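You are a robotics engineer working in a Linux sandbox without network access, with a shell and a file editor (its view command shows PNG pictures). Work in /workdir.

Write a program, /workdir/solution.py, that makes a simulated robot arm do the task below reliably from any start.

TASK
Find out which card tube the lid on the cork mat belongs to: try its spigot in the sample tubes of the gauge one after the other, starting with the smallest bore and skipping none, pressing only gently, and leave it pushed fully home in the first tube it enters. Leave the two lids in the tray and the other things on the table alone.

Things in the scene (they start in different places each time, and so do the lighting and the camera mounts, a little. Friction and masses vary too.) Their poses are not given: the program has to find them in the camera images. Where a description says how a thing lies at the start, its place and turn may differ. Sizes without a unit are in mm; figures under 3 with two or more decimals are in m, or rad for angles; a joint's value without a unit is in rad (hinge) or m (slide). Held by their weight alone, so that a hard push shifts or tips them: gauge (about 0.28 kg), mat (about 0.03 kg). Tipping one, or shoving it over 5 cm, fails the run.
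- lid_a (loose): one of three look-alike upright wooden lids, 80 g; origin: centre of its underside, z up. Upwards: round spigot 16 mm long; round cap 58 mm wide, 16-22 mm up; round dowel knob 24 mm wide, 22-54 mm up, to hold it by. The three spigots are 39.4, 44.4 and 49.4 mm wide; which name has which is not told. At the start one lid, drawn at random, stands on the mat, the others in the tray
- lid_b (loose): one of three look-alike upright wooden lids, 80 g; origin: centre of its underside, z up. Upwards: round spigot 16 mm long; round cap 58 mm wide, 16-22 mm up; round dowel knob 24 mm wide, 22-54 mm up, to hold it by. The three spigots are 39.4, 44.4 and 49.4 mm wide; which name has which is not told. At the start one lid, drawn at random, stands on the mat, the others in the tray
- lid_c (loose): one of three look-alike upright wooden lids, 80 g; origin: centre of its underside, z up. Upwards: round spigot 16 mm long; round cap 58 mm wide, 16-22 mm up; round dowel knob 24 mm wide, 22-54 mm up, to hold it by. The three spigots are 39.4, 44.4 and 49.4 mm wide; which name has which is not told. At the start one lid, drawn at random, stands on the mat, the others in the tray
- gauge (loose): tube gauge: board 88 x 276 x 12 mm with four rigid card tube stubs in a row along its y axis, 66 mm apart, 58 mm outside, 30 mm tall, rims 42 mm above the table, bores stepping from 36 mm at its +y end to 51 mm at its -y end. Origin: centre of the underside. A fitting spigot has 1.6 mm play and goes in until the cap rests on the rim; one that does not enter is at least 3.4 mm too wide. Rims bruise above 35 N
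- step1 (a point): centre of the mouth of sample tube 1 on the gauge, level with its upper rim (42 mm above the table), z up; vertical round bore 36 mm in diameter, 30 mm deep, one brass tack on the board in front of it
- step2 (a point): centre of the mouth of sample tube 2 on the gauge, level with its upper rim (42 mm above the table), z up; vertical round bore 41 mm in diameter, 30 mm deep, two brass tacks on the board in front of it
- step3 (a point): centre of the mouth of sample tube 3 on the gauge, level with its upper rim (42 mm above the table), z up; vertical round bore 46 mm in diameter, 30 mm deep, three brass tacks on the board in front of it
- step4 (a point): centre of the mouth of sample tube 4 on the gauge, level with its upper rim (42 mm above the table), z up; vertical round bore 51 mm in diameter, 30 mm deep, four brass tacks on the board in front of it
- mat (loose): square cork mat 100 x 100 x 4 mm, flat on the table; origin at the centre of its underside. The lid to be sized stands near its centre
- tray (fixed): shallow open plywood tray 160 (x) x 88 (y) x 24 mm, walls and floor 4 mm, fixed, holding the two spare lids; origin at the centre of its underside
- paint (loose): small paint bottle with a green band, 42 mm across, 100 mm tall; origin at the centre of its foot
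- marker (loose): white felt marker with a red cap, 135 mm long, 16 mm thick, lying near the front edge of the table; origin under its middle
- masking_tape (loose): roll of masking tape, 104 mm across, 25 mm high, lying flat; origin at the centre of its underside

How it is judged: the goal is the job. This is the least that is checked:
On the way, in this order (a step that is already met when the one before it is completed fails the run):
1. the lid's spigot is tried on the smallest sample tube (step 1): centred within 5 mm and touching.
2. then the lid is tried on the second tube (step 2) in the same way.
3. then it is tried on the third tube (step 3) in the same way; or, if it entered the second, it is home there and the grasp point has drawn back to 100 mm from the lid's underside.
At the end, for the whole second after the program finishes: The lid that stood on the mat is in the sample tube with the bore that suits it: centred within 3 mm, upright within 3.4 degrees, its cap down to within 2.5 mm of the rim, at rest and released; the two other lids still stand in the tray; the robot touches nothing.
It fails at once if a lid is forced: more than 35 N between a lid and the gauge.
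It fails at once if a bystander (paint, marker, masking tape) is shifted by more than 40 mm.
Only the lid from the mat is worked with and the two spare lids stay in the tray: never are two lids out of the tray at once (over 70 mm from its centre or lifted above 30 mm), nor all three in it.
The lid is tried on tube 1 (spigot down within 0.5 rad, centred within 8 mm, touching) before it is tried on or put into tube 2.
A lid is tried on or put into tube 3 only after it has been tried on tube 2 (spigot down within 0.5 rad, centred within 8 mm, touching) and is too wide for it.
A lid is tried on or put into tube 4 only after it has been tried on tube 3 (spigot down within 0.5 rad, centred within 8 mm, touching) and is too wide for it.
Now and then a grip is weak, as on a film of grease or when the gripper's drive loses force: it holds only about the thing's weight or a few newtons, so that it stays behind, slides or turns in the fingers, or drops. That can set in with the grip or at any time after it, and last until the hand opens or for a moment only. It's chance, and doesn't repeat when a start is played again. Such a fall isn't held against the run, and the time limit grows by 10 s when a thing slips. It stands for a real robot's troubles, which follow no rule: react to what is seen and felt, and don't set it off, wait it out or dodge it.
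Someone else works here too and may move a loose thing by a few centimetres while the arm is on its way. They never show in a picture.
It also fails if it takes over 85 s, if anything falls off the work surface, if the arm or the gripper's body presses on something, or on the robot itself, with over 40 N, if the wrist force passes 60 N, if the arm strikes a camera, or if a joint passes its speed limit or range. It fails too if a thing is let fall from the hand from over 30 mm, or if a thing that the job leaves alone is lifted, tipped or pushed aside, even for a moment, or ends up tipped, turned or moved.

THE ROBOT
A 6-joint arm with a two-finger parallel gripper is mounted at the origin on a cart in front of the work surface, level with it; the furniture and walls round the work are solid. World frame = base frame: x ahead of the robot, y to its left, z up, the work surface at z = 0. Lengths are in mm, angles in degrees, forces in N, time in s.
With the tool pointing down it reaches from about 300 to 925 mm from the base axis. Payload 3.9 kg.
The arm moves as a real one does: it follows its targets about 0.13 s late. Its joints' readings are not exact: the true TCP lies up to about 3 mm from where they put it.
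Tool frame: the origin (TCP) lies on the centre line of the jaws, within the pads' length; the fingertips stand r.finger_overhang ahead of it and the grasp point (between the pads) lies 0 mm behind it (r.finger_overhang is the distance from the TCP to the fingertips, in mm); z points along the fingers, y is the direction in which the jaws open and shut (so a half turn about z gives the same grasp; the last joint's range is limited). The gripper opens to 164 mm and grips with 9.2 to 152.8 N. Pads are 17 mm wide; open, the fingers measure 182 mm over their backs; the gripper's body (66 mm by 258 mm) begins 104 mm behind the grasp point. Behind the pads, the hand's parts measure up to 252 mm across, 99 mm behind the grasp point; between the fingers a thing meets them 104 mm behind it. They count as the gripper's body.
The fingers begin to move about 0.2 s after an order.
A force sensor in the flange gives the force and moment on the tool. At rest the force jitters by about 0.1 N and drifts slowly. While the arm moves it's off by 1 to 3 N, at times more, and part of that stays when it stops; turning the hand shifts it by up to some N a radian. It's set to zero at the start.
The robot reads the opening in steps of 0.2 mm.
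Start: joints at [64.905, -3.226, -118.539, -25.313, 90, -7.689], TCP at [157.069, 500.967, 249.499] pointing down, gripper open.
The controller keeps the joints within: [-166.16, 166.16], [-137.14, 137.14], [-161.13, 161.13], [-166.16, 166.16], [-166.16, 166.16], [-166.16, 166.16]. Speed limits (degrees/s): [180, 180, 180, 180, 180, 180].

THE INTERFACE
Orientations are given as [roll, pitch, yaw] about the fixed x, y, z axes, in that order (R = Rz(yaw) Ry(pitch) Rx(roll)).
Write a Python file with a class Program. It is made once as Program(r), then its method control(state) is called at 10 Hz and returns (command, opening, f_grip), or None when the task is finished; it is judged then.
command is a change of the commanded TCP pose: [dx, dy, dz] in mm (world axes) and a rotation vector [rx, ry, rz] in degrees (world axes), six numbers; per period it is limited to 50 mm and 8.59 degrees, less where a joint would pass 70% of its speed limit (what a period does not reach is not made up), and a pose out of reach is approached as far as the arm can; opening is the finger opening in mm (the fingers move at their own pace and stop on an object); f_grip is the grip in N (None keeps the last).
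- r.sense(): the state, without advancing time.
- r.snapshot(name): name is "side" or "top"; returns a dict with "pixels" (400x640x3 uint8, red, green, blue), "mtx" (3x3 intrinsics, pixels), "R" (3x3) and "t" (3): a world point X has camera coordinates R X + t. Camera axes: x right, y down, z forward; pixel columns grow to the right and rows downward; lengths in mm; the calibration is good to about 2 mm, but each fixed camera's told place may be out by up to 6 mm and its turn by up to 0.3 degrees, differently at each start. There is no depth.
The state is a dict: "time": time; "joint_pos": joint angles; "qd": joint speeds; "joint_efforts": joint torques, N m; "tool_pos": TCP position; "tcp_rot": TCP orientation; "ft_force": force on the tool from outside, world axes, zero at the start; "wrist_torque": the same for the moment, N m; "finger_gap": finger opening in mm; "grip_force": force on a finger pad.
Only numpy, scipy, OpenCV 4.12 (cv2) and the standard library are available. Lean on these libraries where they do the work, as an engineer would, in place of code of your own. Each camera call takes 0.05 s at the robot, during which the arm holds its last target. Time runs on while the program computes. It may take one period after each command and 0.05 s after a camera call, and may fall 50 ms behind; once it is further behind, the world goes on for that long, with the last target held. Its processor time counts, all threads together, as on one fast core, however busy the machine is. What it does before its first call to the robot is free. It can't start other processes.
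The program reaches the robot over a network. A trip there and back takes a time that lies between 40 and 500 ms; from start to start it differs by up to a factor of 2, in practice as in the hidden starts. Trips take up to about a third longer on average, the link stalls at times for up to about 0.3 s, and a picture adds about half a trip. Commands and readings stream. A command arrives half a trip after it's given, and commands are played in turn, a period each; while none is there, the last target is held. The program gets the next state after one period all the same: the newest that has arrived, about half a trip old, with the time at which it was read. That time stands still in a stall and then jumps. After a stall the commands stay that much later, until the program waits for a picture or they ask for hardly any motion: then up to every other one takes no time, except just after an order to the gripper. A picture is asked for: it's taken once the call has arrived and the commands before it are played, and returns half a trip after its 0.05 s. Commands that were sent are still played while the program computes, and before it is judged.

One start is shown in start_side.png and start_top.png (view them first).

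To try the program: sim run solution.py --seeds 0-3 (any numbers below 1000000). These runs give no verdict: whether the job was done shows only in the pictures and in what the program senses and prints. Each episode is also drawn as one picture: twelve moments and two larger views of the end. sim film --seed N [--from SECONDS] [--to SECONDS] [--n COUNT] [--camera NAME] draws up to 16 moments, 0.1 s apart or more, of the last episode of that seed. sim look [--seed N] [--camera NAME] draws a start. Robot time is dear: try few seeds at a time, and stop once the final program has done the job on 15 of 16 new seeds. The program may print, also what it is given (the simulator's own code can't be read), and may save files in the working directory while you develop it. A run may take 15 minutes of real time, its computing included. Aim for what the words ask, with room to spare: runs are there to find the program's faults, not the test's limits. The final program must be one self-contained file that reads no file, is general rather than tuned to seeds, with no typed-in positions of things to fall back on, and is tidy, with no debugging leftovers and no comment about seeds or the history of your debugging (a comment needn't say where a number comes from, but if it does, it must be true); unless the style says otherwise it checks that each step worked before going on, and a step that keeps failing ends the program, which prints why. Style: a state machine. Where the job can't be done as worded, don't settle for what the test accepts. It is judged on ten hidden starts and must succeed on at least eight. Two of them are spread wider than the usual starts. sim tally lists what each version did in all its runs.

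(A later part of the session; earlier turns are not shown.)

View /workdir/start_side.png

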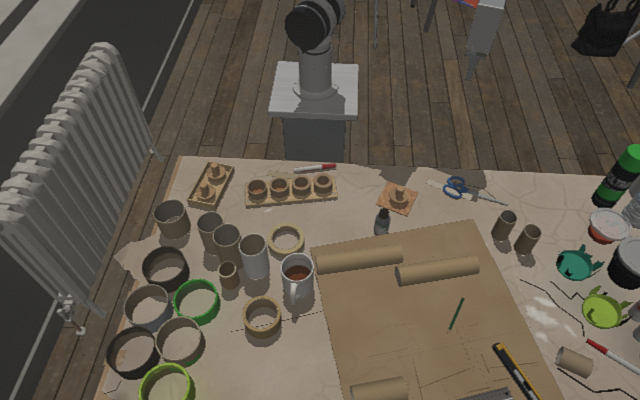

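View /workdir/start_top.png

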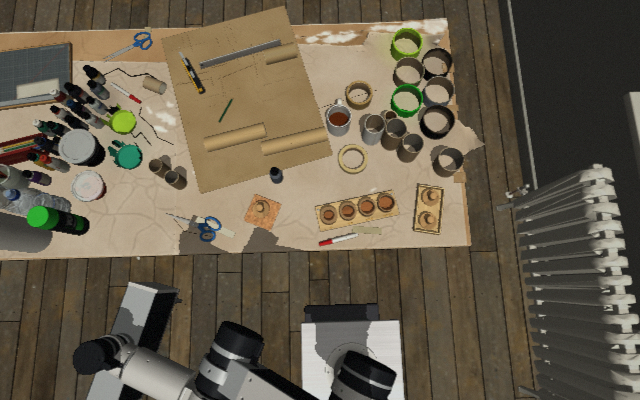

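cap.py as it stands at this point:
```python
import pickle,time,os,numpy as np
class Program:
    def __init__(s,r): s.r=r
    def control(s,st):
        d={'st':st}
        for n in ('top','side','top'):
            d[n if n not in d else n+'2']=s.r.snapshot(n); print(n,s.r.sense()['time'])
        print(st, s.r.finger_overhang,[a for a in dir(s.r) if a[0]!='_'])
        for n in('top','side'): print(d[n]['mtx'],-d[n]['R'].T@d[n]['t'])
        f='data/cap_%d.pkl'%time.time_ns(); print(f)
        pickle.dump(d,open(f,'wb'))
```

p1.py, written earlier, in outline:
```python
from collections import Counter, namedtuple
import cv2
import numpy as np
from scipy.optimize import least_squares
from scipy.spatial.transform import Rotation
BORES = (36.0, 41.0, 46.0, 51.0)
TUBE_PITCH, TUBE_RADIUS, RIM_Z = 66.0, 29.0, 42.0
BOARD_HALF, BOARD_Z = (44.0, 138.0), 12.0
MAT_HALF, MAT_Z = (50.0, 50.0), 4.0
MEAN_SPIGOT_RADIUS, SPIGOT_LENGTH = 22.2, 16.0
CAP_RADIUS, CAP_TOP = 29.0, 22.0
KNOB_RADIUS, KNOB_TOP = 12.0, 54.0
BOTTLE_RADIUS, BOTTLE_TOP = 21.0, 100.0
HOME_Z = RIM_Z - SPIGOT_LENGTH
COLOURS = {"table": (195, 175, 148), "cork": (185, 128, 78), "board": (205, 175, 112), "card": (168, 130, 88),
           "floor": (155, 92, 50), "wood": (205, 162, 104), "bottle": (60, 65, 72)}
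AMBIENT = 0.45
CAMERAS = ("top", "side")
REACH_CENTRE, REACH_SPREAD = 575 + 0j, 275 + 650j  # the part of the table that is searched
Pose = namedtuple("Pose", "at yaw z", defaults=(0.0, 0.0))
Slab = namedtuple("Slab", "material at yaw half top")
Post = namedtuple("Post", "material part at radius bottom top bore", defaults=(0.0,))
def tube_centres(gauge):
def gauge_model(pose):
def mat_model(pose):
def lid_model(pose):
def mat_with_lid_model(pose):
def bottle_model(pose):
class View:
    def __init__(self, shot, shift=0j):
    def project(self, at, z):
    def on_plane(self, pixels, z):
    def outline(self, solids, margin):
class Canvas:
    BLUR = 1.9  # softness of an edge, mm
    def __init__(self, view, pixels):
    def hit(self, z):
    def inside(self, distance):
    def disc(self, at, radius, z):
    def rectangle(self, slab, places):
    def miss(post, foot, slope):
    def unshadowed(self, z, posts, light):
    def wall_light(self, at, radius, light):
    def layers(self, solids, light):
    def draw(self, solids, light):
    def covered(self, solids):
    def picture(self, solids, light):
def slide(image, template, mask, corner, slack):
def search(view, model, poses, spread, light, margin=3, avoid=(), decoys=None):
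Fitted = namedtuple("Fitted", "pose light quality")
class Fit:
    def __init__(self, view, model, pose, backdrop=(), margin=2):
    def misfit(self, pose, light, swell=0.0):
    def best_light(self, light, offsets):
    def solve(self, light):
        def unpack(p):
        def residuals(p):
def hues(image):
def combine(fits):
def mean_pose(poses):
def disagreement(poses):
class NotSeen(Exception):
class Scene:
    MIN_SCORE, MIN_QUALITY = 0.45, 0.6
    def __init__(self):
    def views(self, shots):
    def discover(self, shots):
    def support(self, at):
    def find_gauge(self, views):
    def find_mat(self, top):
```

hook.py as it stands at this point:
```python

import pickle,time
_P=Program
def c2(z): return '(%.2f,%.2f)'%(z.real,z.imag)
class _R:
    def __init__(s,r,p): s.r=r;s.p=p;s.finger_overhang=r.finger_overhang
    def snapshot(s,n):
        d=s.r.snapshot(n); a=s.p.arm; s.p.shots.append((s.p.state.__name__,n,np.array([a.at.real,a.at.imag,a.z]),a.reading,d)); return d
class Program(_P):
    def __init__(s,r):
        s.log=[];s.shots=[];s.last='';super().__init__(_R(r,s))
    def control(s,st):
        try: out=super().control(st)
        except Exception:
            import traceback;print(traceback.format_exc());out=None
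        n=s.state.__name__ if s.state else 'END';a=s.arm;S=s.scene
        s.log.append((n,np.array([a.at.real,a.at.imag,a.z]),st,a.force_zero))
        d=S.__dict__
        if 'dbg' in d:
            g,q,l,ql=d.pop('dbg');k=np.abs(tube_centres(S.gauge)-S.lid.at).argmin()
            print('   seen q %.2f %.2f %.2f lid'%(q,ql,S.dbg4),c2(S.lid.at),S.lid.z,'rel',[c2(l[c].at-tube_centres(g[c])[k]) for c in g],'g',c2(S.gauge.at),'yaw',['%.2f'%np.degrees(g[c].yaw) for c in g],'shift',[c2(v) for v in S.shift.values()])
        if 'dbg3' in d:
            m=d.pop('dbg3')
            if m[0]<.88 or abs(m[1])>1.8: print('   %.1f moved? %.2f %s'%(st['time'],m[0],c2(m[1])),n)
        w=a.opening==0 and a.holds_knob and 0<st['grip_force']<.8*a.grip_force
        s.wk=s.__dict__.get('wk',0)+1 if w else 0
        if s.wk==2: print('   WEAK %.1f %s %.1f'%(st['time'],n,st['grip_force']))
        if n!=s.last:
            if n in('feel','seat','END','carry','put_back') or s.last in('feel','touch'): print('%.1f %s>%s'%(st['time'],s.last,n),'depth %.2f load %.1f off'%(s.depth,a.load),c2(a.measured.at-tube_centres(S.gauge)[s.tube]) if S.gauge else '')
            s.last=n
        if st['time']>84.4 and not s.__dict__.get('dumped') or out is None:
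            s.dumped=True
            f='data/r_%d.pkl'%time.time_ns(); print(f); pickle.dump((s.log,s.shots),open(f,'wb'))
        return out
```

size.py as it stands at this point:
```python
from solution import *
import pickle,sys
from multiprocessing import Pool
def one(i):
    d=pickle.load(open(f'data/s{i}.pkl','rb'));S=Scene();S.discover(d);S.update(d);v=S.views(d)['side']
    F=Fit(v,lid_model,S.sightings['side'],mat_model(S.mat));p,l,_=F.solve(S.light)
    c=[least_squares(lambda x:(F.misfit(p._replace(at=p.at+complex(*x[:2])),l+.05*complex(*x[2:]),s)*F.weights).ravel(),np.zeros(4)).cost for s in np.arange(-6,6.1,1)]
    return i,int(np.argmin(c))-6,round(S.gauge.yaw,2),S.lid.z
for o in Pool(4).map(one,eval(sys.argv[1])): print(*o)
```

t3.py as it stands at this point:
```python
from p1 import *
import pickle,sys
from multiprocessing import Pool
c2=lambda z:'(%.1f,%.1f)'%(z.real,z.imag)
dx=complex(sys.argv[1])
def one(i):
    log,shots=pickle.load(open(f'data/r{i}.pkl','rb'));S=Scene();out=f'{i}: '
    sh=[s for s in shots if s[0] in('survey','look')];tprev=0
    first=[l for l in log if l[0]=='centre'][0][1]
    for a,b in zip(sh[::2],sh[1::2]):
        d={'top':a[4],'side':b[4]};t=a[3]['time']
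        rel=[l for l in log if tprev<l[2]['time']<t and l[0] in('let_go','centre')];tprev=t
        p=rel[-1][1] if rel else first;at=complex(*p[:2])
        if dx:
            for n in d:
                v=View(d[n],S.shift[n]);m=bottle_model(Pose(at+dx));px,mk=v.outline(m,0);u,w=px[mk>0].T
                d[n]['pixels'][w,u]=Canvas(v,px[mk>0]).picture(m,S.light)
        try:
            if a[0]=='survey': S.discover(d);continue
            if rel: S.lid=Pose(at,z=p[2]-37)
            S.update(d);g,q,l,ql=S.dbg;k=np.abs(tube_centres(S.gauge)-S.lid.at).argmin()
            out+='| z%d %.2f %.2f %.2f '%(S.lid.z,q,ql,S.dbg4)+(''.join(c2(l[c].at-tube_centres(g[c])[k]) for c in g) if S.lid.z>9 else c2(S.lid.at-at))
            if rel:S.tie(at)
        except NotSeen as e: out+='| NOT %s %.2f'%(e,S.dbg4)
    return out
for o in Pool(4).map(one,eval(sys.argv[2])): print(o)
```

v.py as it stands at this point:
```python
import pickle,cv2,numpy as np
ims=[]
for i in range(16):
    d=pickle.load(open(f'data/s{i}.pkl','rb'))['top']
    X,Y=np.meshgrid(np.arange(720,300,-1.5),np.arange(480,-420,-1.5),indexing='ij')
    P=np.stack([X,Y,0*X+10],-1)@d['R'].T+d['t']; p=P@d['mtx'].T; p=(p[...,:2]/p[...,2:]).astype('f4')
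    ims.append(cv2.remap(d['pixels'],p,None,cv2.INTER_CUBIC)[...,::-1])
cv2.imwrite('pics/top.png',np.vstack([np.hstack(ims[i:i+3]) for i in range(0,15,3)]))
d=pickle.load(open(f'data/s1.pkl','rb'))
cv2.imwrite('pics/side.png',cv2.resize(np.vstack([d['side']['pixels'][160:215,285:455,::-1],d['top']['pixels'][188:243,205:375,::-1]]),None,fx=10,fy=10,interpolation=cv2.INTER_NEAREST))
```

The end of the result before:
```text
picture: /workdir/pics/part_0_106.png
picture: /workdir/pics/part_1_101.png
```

```bash
cd /workdir; cat > caps.sh <<'E'
sim run cap.py --seeds $1 > cap.log; python3 - <<'F'
import re,os
t=open('cap.log').read()
for s,f in zip(re.findall(r'seed (\d+): ran',t),re.findall(r'(data/cap_\d+.pkl)',t)): os.rename(f,f'data/s{s}.pkl')
F
E
bash caps.sh 106; bash caps.sh 16-63
cat > t4.py <<'E'
from p1 import *
import pickle,sys,time
from multiprocessing import Pool
c2=lambda z:'(%.2f,%.2f)'%(z.real,z.imag)
def one(i):
    d=pickle.load(open(f'data/s{i}.pkl','rb'));S=Scene();S.dbg4=0;t=time.process_time()
    try: S.discover(d);t1=time.process_time();S.update(d);g,q,l,ql=S.dbg;o='%.2f %.2f %.2f z%d lid-mat %.0f dis %.1f yaw %.2f t %.1f %.1f'%(q,ql,S.dbg4,S.lid.z,abs(S.lid.at-S.mat.at),disagreement(l),S.gauge.yaw,t1-t,time.process_time()-t1)
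    except NotSeen as e:o='NOT %s %.2f'%(e,S.dbg4)
    return f'{i} {c2(S.light)} {o} {np.round(S.mat.at) if S.mat else ""}'
for o in Pool(4).map(one,eval(sys.argv[1])): print(o)
E
OMP_NUM_THREADS=1 python3 t4.py "[106,*range(16,64)]"; python3 - <<'E'
import pickle,cv2,numpy as np
ims=[]
for i in [106,*range(16,64)]:
    im=pickle.load(open(f'data/s{i}.pkl','rb'))['top']['pixels'][140:270,190:470,::-1].copy();cv2.putText(im,str(i),(3,15),0,.6,(0,255,0),2);ims.append(im)
cv2.imwrite('pics/top.png',np.vstack([np.hstack(ims[i:i+7]) for i in range(0,49,7)]))
E
```

View /workdir/pics/top.png

View /workdir/pics/part_1_101.png

```text
106 (1.34,0.04) NOT an upright lid 0.49 (531+373j)
16 (0.16,-0.10) 0.97 0.95 0.91 z4 lid-mat 12 dis 1.8 yaw -0.09 t 2.4 1.2 (504+365j)
17 (-0.84,-0.32) 0.74 0.95 0.78 z4 lid-mat 29 dis 3.1 yaw -0.05 t 2.7 1.7 (570+192j)
18 (-0.11,0.09) 0.96 0.95 0.94 z4 lid-mat 10 dis 1.6 yaw -0.25 t 2.6 1.2 (519+398j)
19 (-0.09,-0.09) 0.96 0.89 0.94 z4 lid-mat 7 dis 0.7 yaw -0.26 t 2.6 1.1 (484+330j)
20 (-0.37,-0.90) 0.98 0.94 0.93 z4 lid-mat 12 dis 1.6 yaw 0.01 t 2.5 1.1 (474+333j)
21 (0.07,-0.29) 0.97 0.92 0.91 z4 lid-mat 13 dis 3.0 yaw -0.25 t 2.3 1.0 (471+428j)
22 (-0.04,0.07) 0.97 0.95 0.96 z4 lid-mat 12 dis 3.6 yaw 0.09 t 2.7 1.3 (509+371j)
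23 (0.30,1.31) 0.95 0.88 0.85 z4 lid-mat 7 dis 2.2 yaw -0.23 t 2.4 1.3 (468+239j)
24 (0.22,-0.04) 0.97 0.95 0.90 z4 lid-mat 1 dis 2.7 yaw 0.00 t 2.8 1.3 (461+316j)
25 (1.14,0.14) 0.90 0.93 0.65 z4 lid-mat 11 dis 2.0 yaw -0.08 t 2.5 1.1 (460+386j)
26 (-0.20,0.09) 0.96 0.92 0.92 z4 lid-mat 13 dis 5.0 yaw 0.13 t 2.1 1.3 (493+304j)
27 (0.09,-0.24) 0.96 0.91 0.90 z4 lid-mat 25 dis 2.2 yaw -0.11 t 2.5 1.2 (489+245j)
28 (0.24,-0.14) 0.97 0.95 0.87 z4 lid-mat 15 dis 3.8 yaw -0.28 t 2.9 1.4 (467+407j)
29 (-0.09,0.02) 0.97 0.91 0.93 z4 lid-mat 11 dis 1.3 yaw -0.14 t 2.4 1.2 (475+298j)
30 (0.10,-0.57) 0.97 0.94 0.92 z4 lid-mat 11 dis 1.2 yaw 0.06 t 2.4 1.2 (478+322j)
31 (0.22,-0.18) 0.97 0.94 0.92 z4 lid-mat 17 dis 1.1 yaw -0.02 t 2.6 1.2 (568+195j)
32 (-0.10,-0.08) 0.97 0.95 0.93 z4 lid-mat 3 dis 1.1 yaw -0.11 t 2.5 1.1 (497+459j)
33 (-0.03,-0.55) 0.96 0.89 0.87 z4 lid-mat 15 dis 0.7 yaw -0.15 t 2.3 1.2 (523+333j)
34 (0.08,-0.18) 0.96 0.95 0.91 z4 lid-mat 8 dis 1.2 yaw 0.09 t 2.5 1.4 (505+411j)
35 (-0.14,0.19) 0.96 0.94 0.91 z4 lid-mat 17 dis 4.5 yaw 0.27 t 2.6 1.3 (461+349j)
36 (0.16,-0.04) 0.97 0.96 0.92 z4 lid-mat 10 dis 1.2 yaw -0.06 t 2.6 1.2 (478+358j)
37 (0.01,0.19) 0.97 0.95 0.93 z4 lid-mat 7 dis 3.2 yaw 0.12 t 2.9 1.3 (515+383j)
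38 (-0.02,0.21) 0.97 0.96 0.94 z4 lid-mat 7 dis 2.4 yaw 0.08 t 2.7 1.2 (519+293j)
39 (-0.21,0.10) 0.97 0.95 0.93 z4 lid-mat 10 dis 0.5 yaw -0.12 t 2.7 1.2 (467+445j)
40 (0.00,0.17) 0.97 0.92 0.92 z4 lid-mat 10 dis 1.9 yaw -0.27 t 2.6 1.4 (450+260j)
41 (-0.11,-0.01) 0.97 0.96 0.90 z4 lid-mat 3 dis 1.5 yaw 0.19 t 2.6 1.2 (514+383j)
42 (0.30,0.04) 0.97 0.93 0.89 z4 lid-mat 8 dis 3.3 yaw 0.12 t 2.3 1.1 (476+431j)
43 (-0.14,-0.10) 0.97 0.94 0.90 z4 lid-mat 5 dis 5.0 yaw 0.20 t 2.7 1.3 (514+337j)
44 (0.60,-0.25) 0.96 0.92 0.82 z4 lid-mat 8 dis 2.3 yaw 0.28 t 2.5 1.2 (485+433j)
45 (0.74,0.63) 0.97 0.92 0.91 z4 lid-mat 10 dis 5.8 yaw 0.19 t 2.4 1.3 (479+302j)
46 (-0.22,-0.13) 0.96 0.92 0.89 z4 lid-mat 9 dis 2.3 yaw 0.08 t 2.6 1.4 (513+255j)
47 (-0.09,0.04) 0.97 0.93 0.91 z4 lid-mat 13 dis 2.9 yaw -0.24 t 2.7 1.2 (511+347j)
48 (0.34,-0.06) 0.97 0.94 0.91 z4 lid-mat 2 dis 3.2 yaw 0.12 t 2.3 1.2 (471+429j)
49 (-0.10,-0.04) 0.96 0.93 0.92 z4 lid-mat 5 dis 4.7 yaw 0.07 t 2.6 1.3 (508+361j)
50 (-0.02,0.42) 0.97 0.94 0.91 z4 lid-mat 9 dis 1.2 yaw 0.29 t 2.5 1.0 (456+358j)
51 (-0.18,0.14) 0.97 0.95 0.91 z4 lid-mat 12 dis 3.9 yaw -0.17 t 2.4 1.2 (507+376j)
52 (-0.08,1.34) 0.94 0.91 0.90 z4 lid-mat 15 dis 3.4 yaw -0.30 t 2.5 1.1 (492+288j)
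53 (0.12,-0.11) 0.97 0.93 0.89 z4 lid-mat 2 dis 2.9 yaw 0.26 t 2.4 1.2 (528+355j)
54 (-0.12,0.22) 0.95 0.90 0.86 z4 lid-mat 7 dis 2.6 yaw 0.05 t 2.4 1.1 (539+248j)
55 (0.15,-0.04) 0.97 0.94 0.92 z4 lid-mat 19 dis 2.6 yaw -0.16 t 2.3 1.1 (478+427j)
56 (0.49,-0.29) 0.96 0.92 0.79 z4 lid-mat 12 dis 1.4 yaw 0.13 t 2.6 1.2 (474+337j)
57 (-0.14,0.09) 0.97 0.91 0.94 z4 lid-mat 7 dis 1.8 yaw -0.10 t 2.6 1.3 (492+318j)
58 (-0.18,-0.26) 0.97 0.90 0.93 z4 lid-mat 21 dis 1.0 yaw -0.17 t 2.5 1.3 (476+172j)
59 (-0.02,0.09) 0.97 0.93 0.93 z4 lid-mat 8 dis 0.8 yaw -0.08 t 2.4 1.1 (522+336j)
60 (0.17,0.62) 0.97 0.94 0.90 z4 lid-mat 4 dis 0.8 yaw 0.30 t 2.6 1.1 (524+348j)
61 (-0.08,0.11) 0.97 0.96 0.94 z4 lid-mat 7 dis 1.8 yaw 0.12 t 2.4 1.0 (474+417j)
62 (-0.22,0.13) 0.96 0.94 0.92 z4 lid-mat 1 dis 3.2 yaw -0.13 t 2.2 1.2 (502+429j)
63 (0.16,-0.28) 0.96 0.92 0.91 z4 lid-mat 5 dis 0.7 yaw 0.00 t 2.1 0.9 (504+341j)
```

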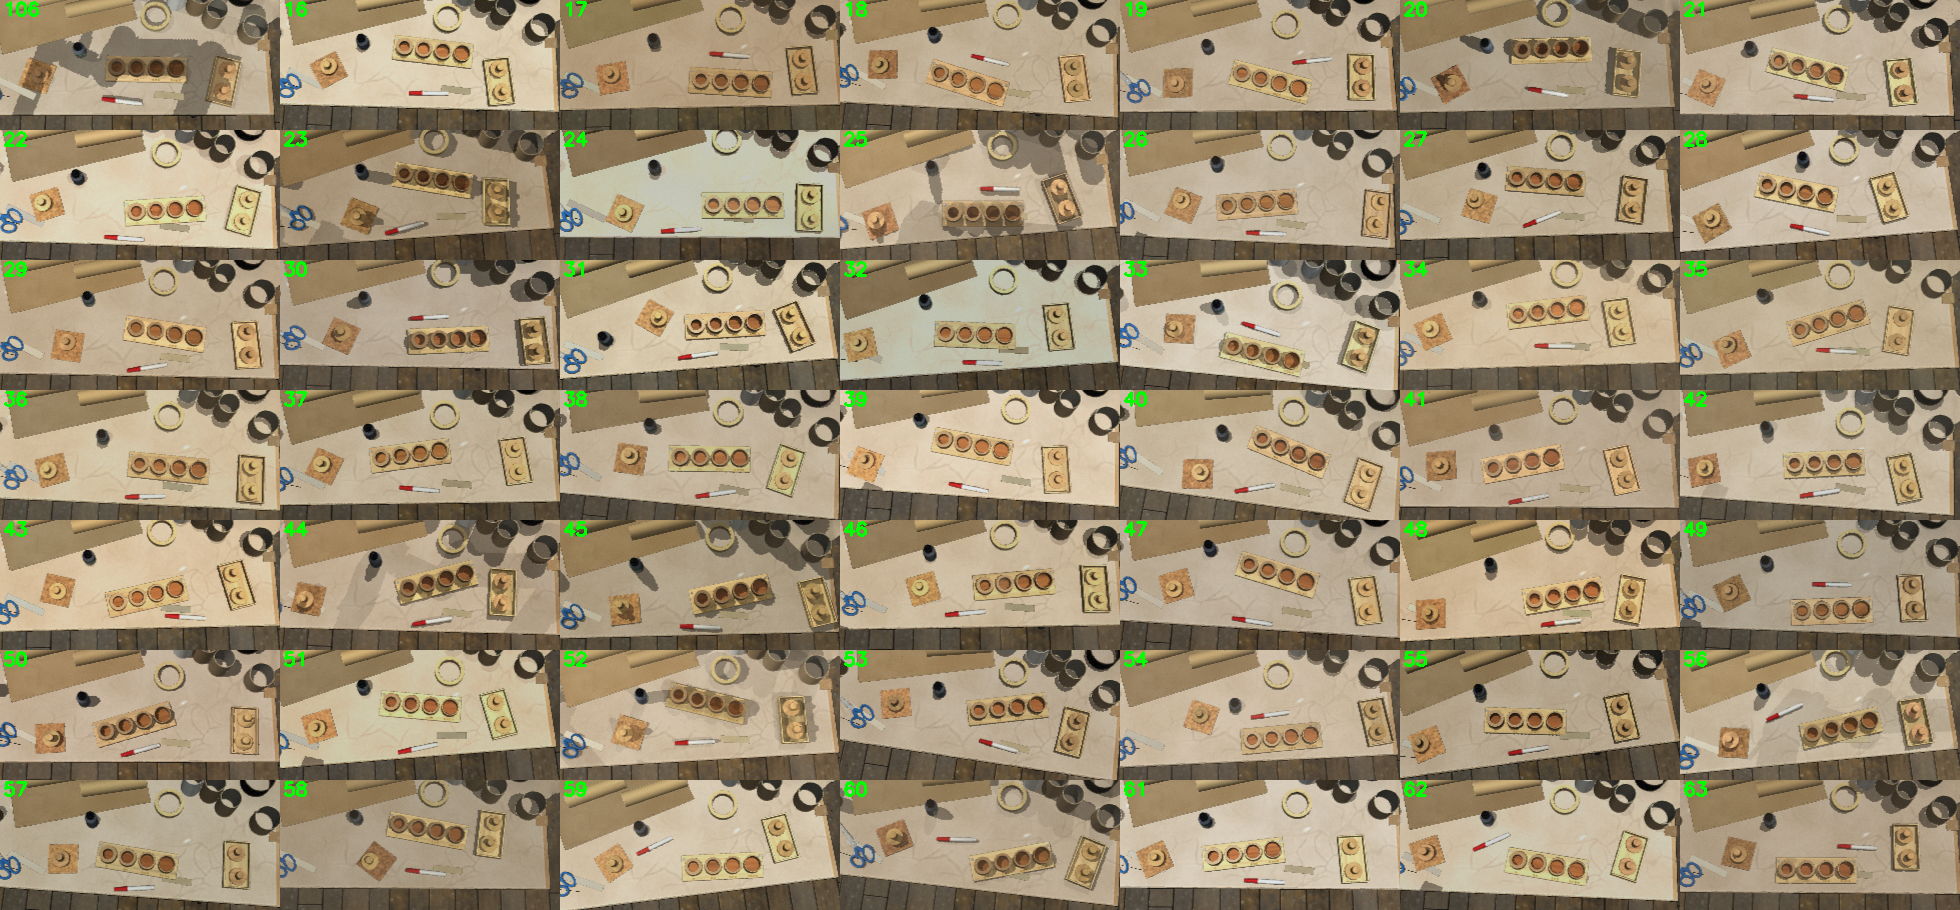

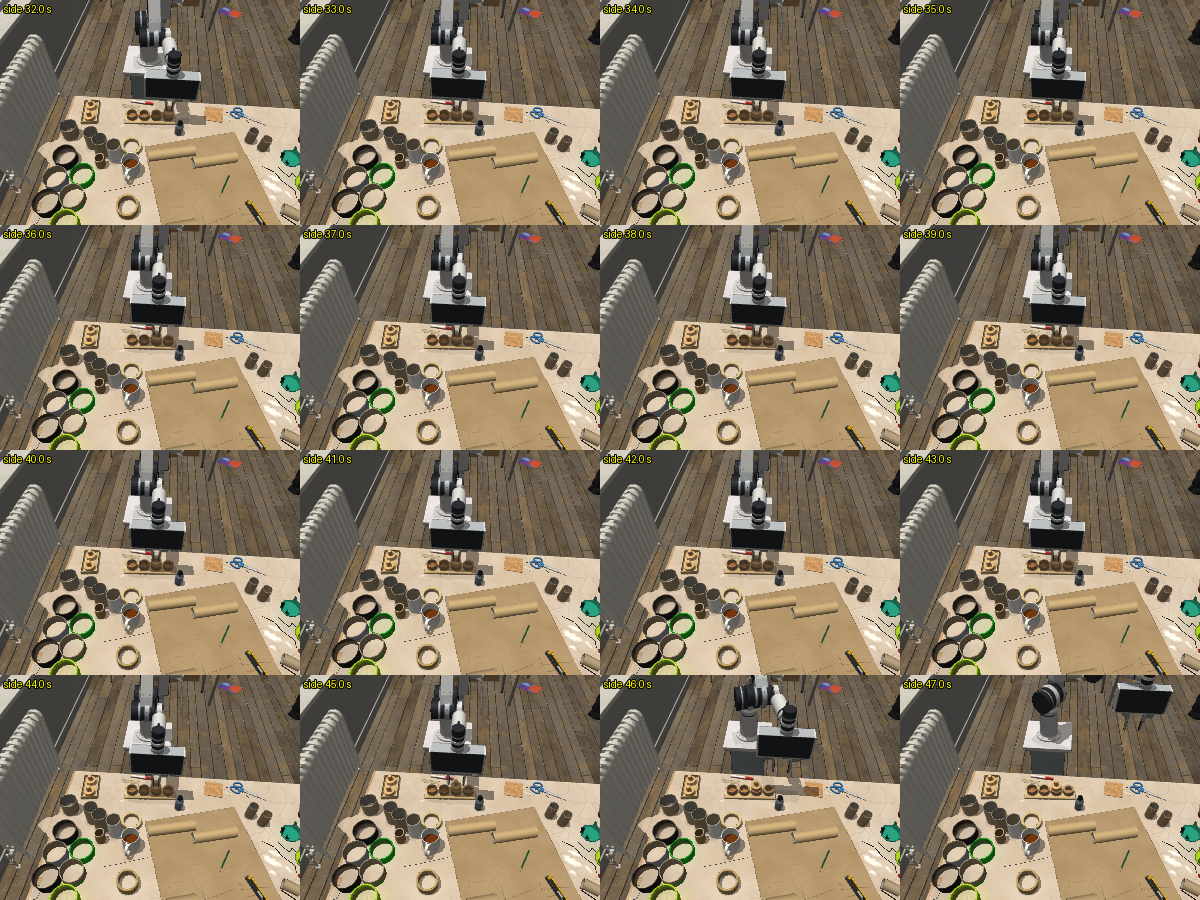

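```bash
cd /workdir; cat > v5.py <<'E'
from p1 import *
import pickle,sys
ims=[]
for i in eval(sys.argv[1]):
    d=pickle.load(open(f'data/s{i}.pkl','rb'));S=Scene();row=[]
    try:S.discover(d);S.update(d)
    except NotSeen: pass
    for n,v in S.views(d).items():
        u,w=v.project(520+120j,20).astype(int)-(135,45)
        im=cv2.resize(d[n]['pixels'][w:w+90,u:u+270,::-1],None,fx=3.5,fy=3.5,interpolation=cv2.INTER_CUBIC)
        for p,z in [(c,42) for c in tube_centres(S.gauge)]+[(S.lid.at,58)]: cv2.circle(im,((v.project(p,z)-(u,w)+.5)*3.5).astype(int),2,(0,255,0),-1)
        cv2.putText(im,str(i),(3,15),0,.6,(0,255,0),2);row.append(im)
    ims.append(np.hstack(row))
cv2.imwrite('pics/top.png',np.vstack(ims))
E
python3 v5.py 106,17,25,23,52
```

View /workdir/pics/top.png

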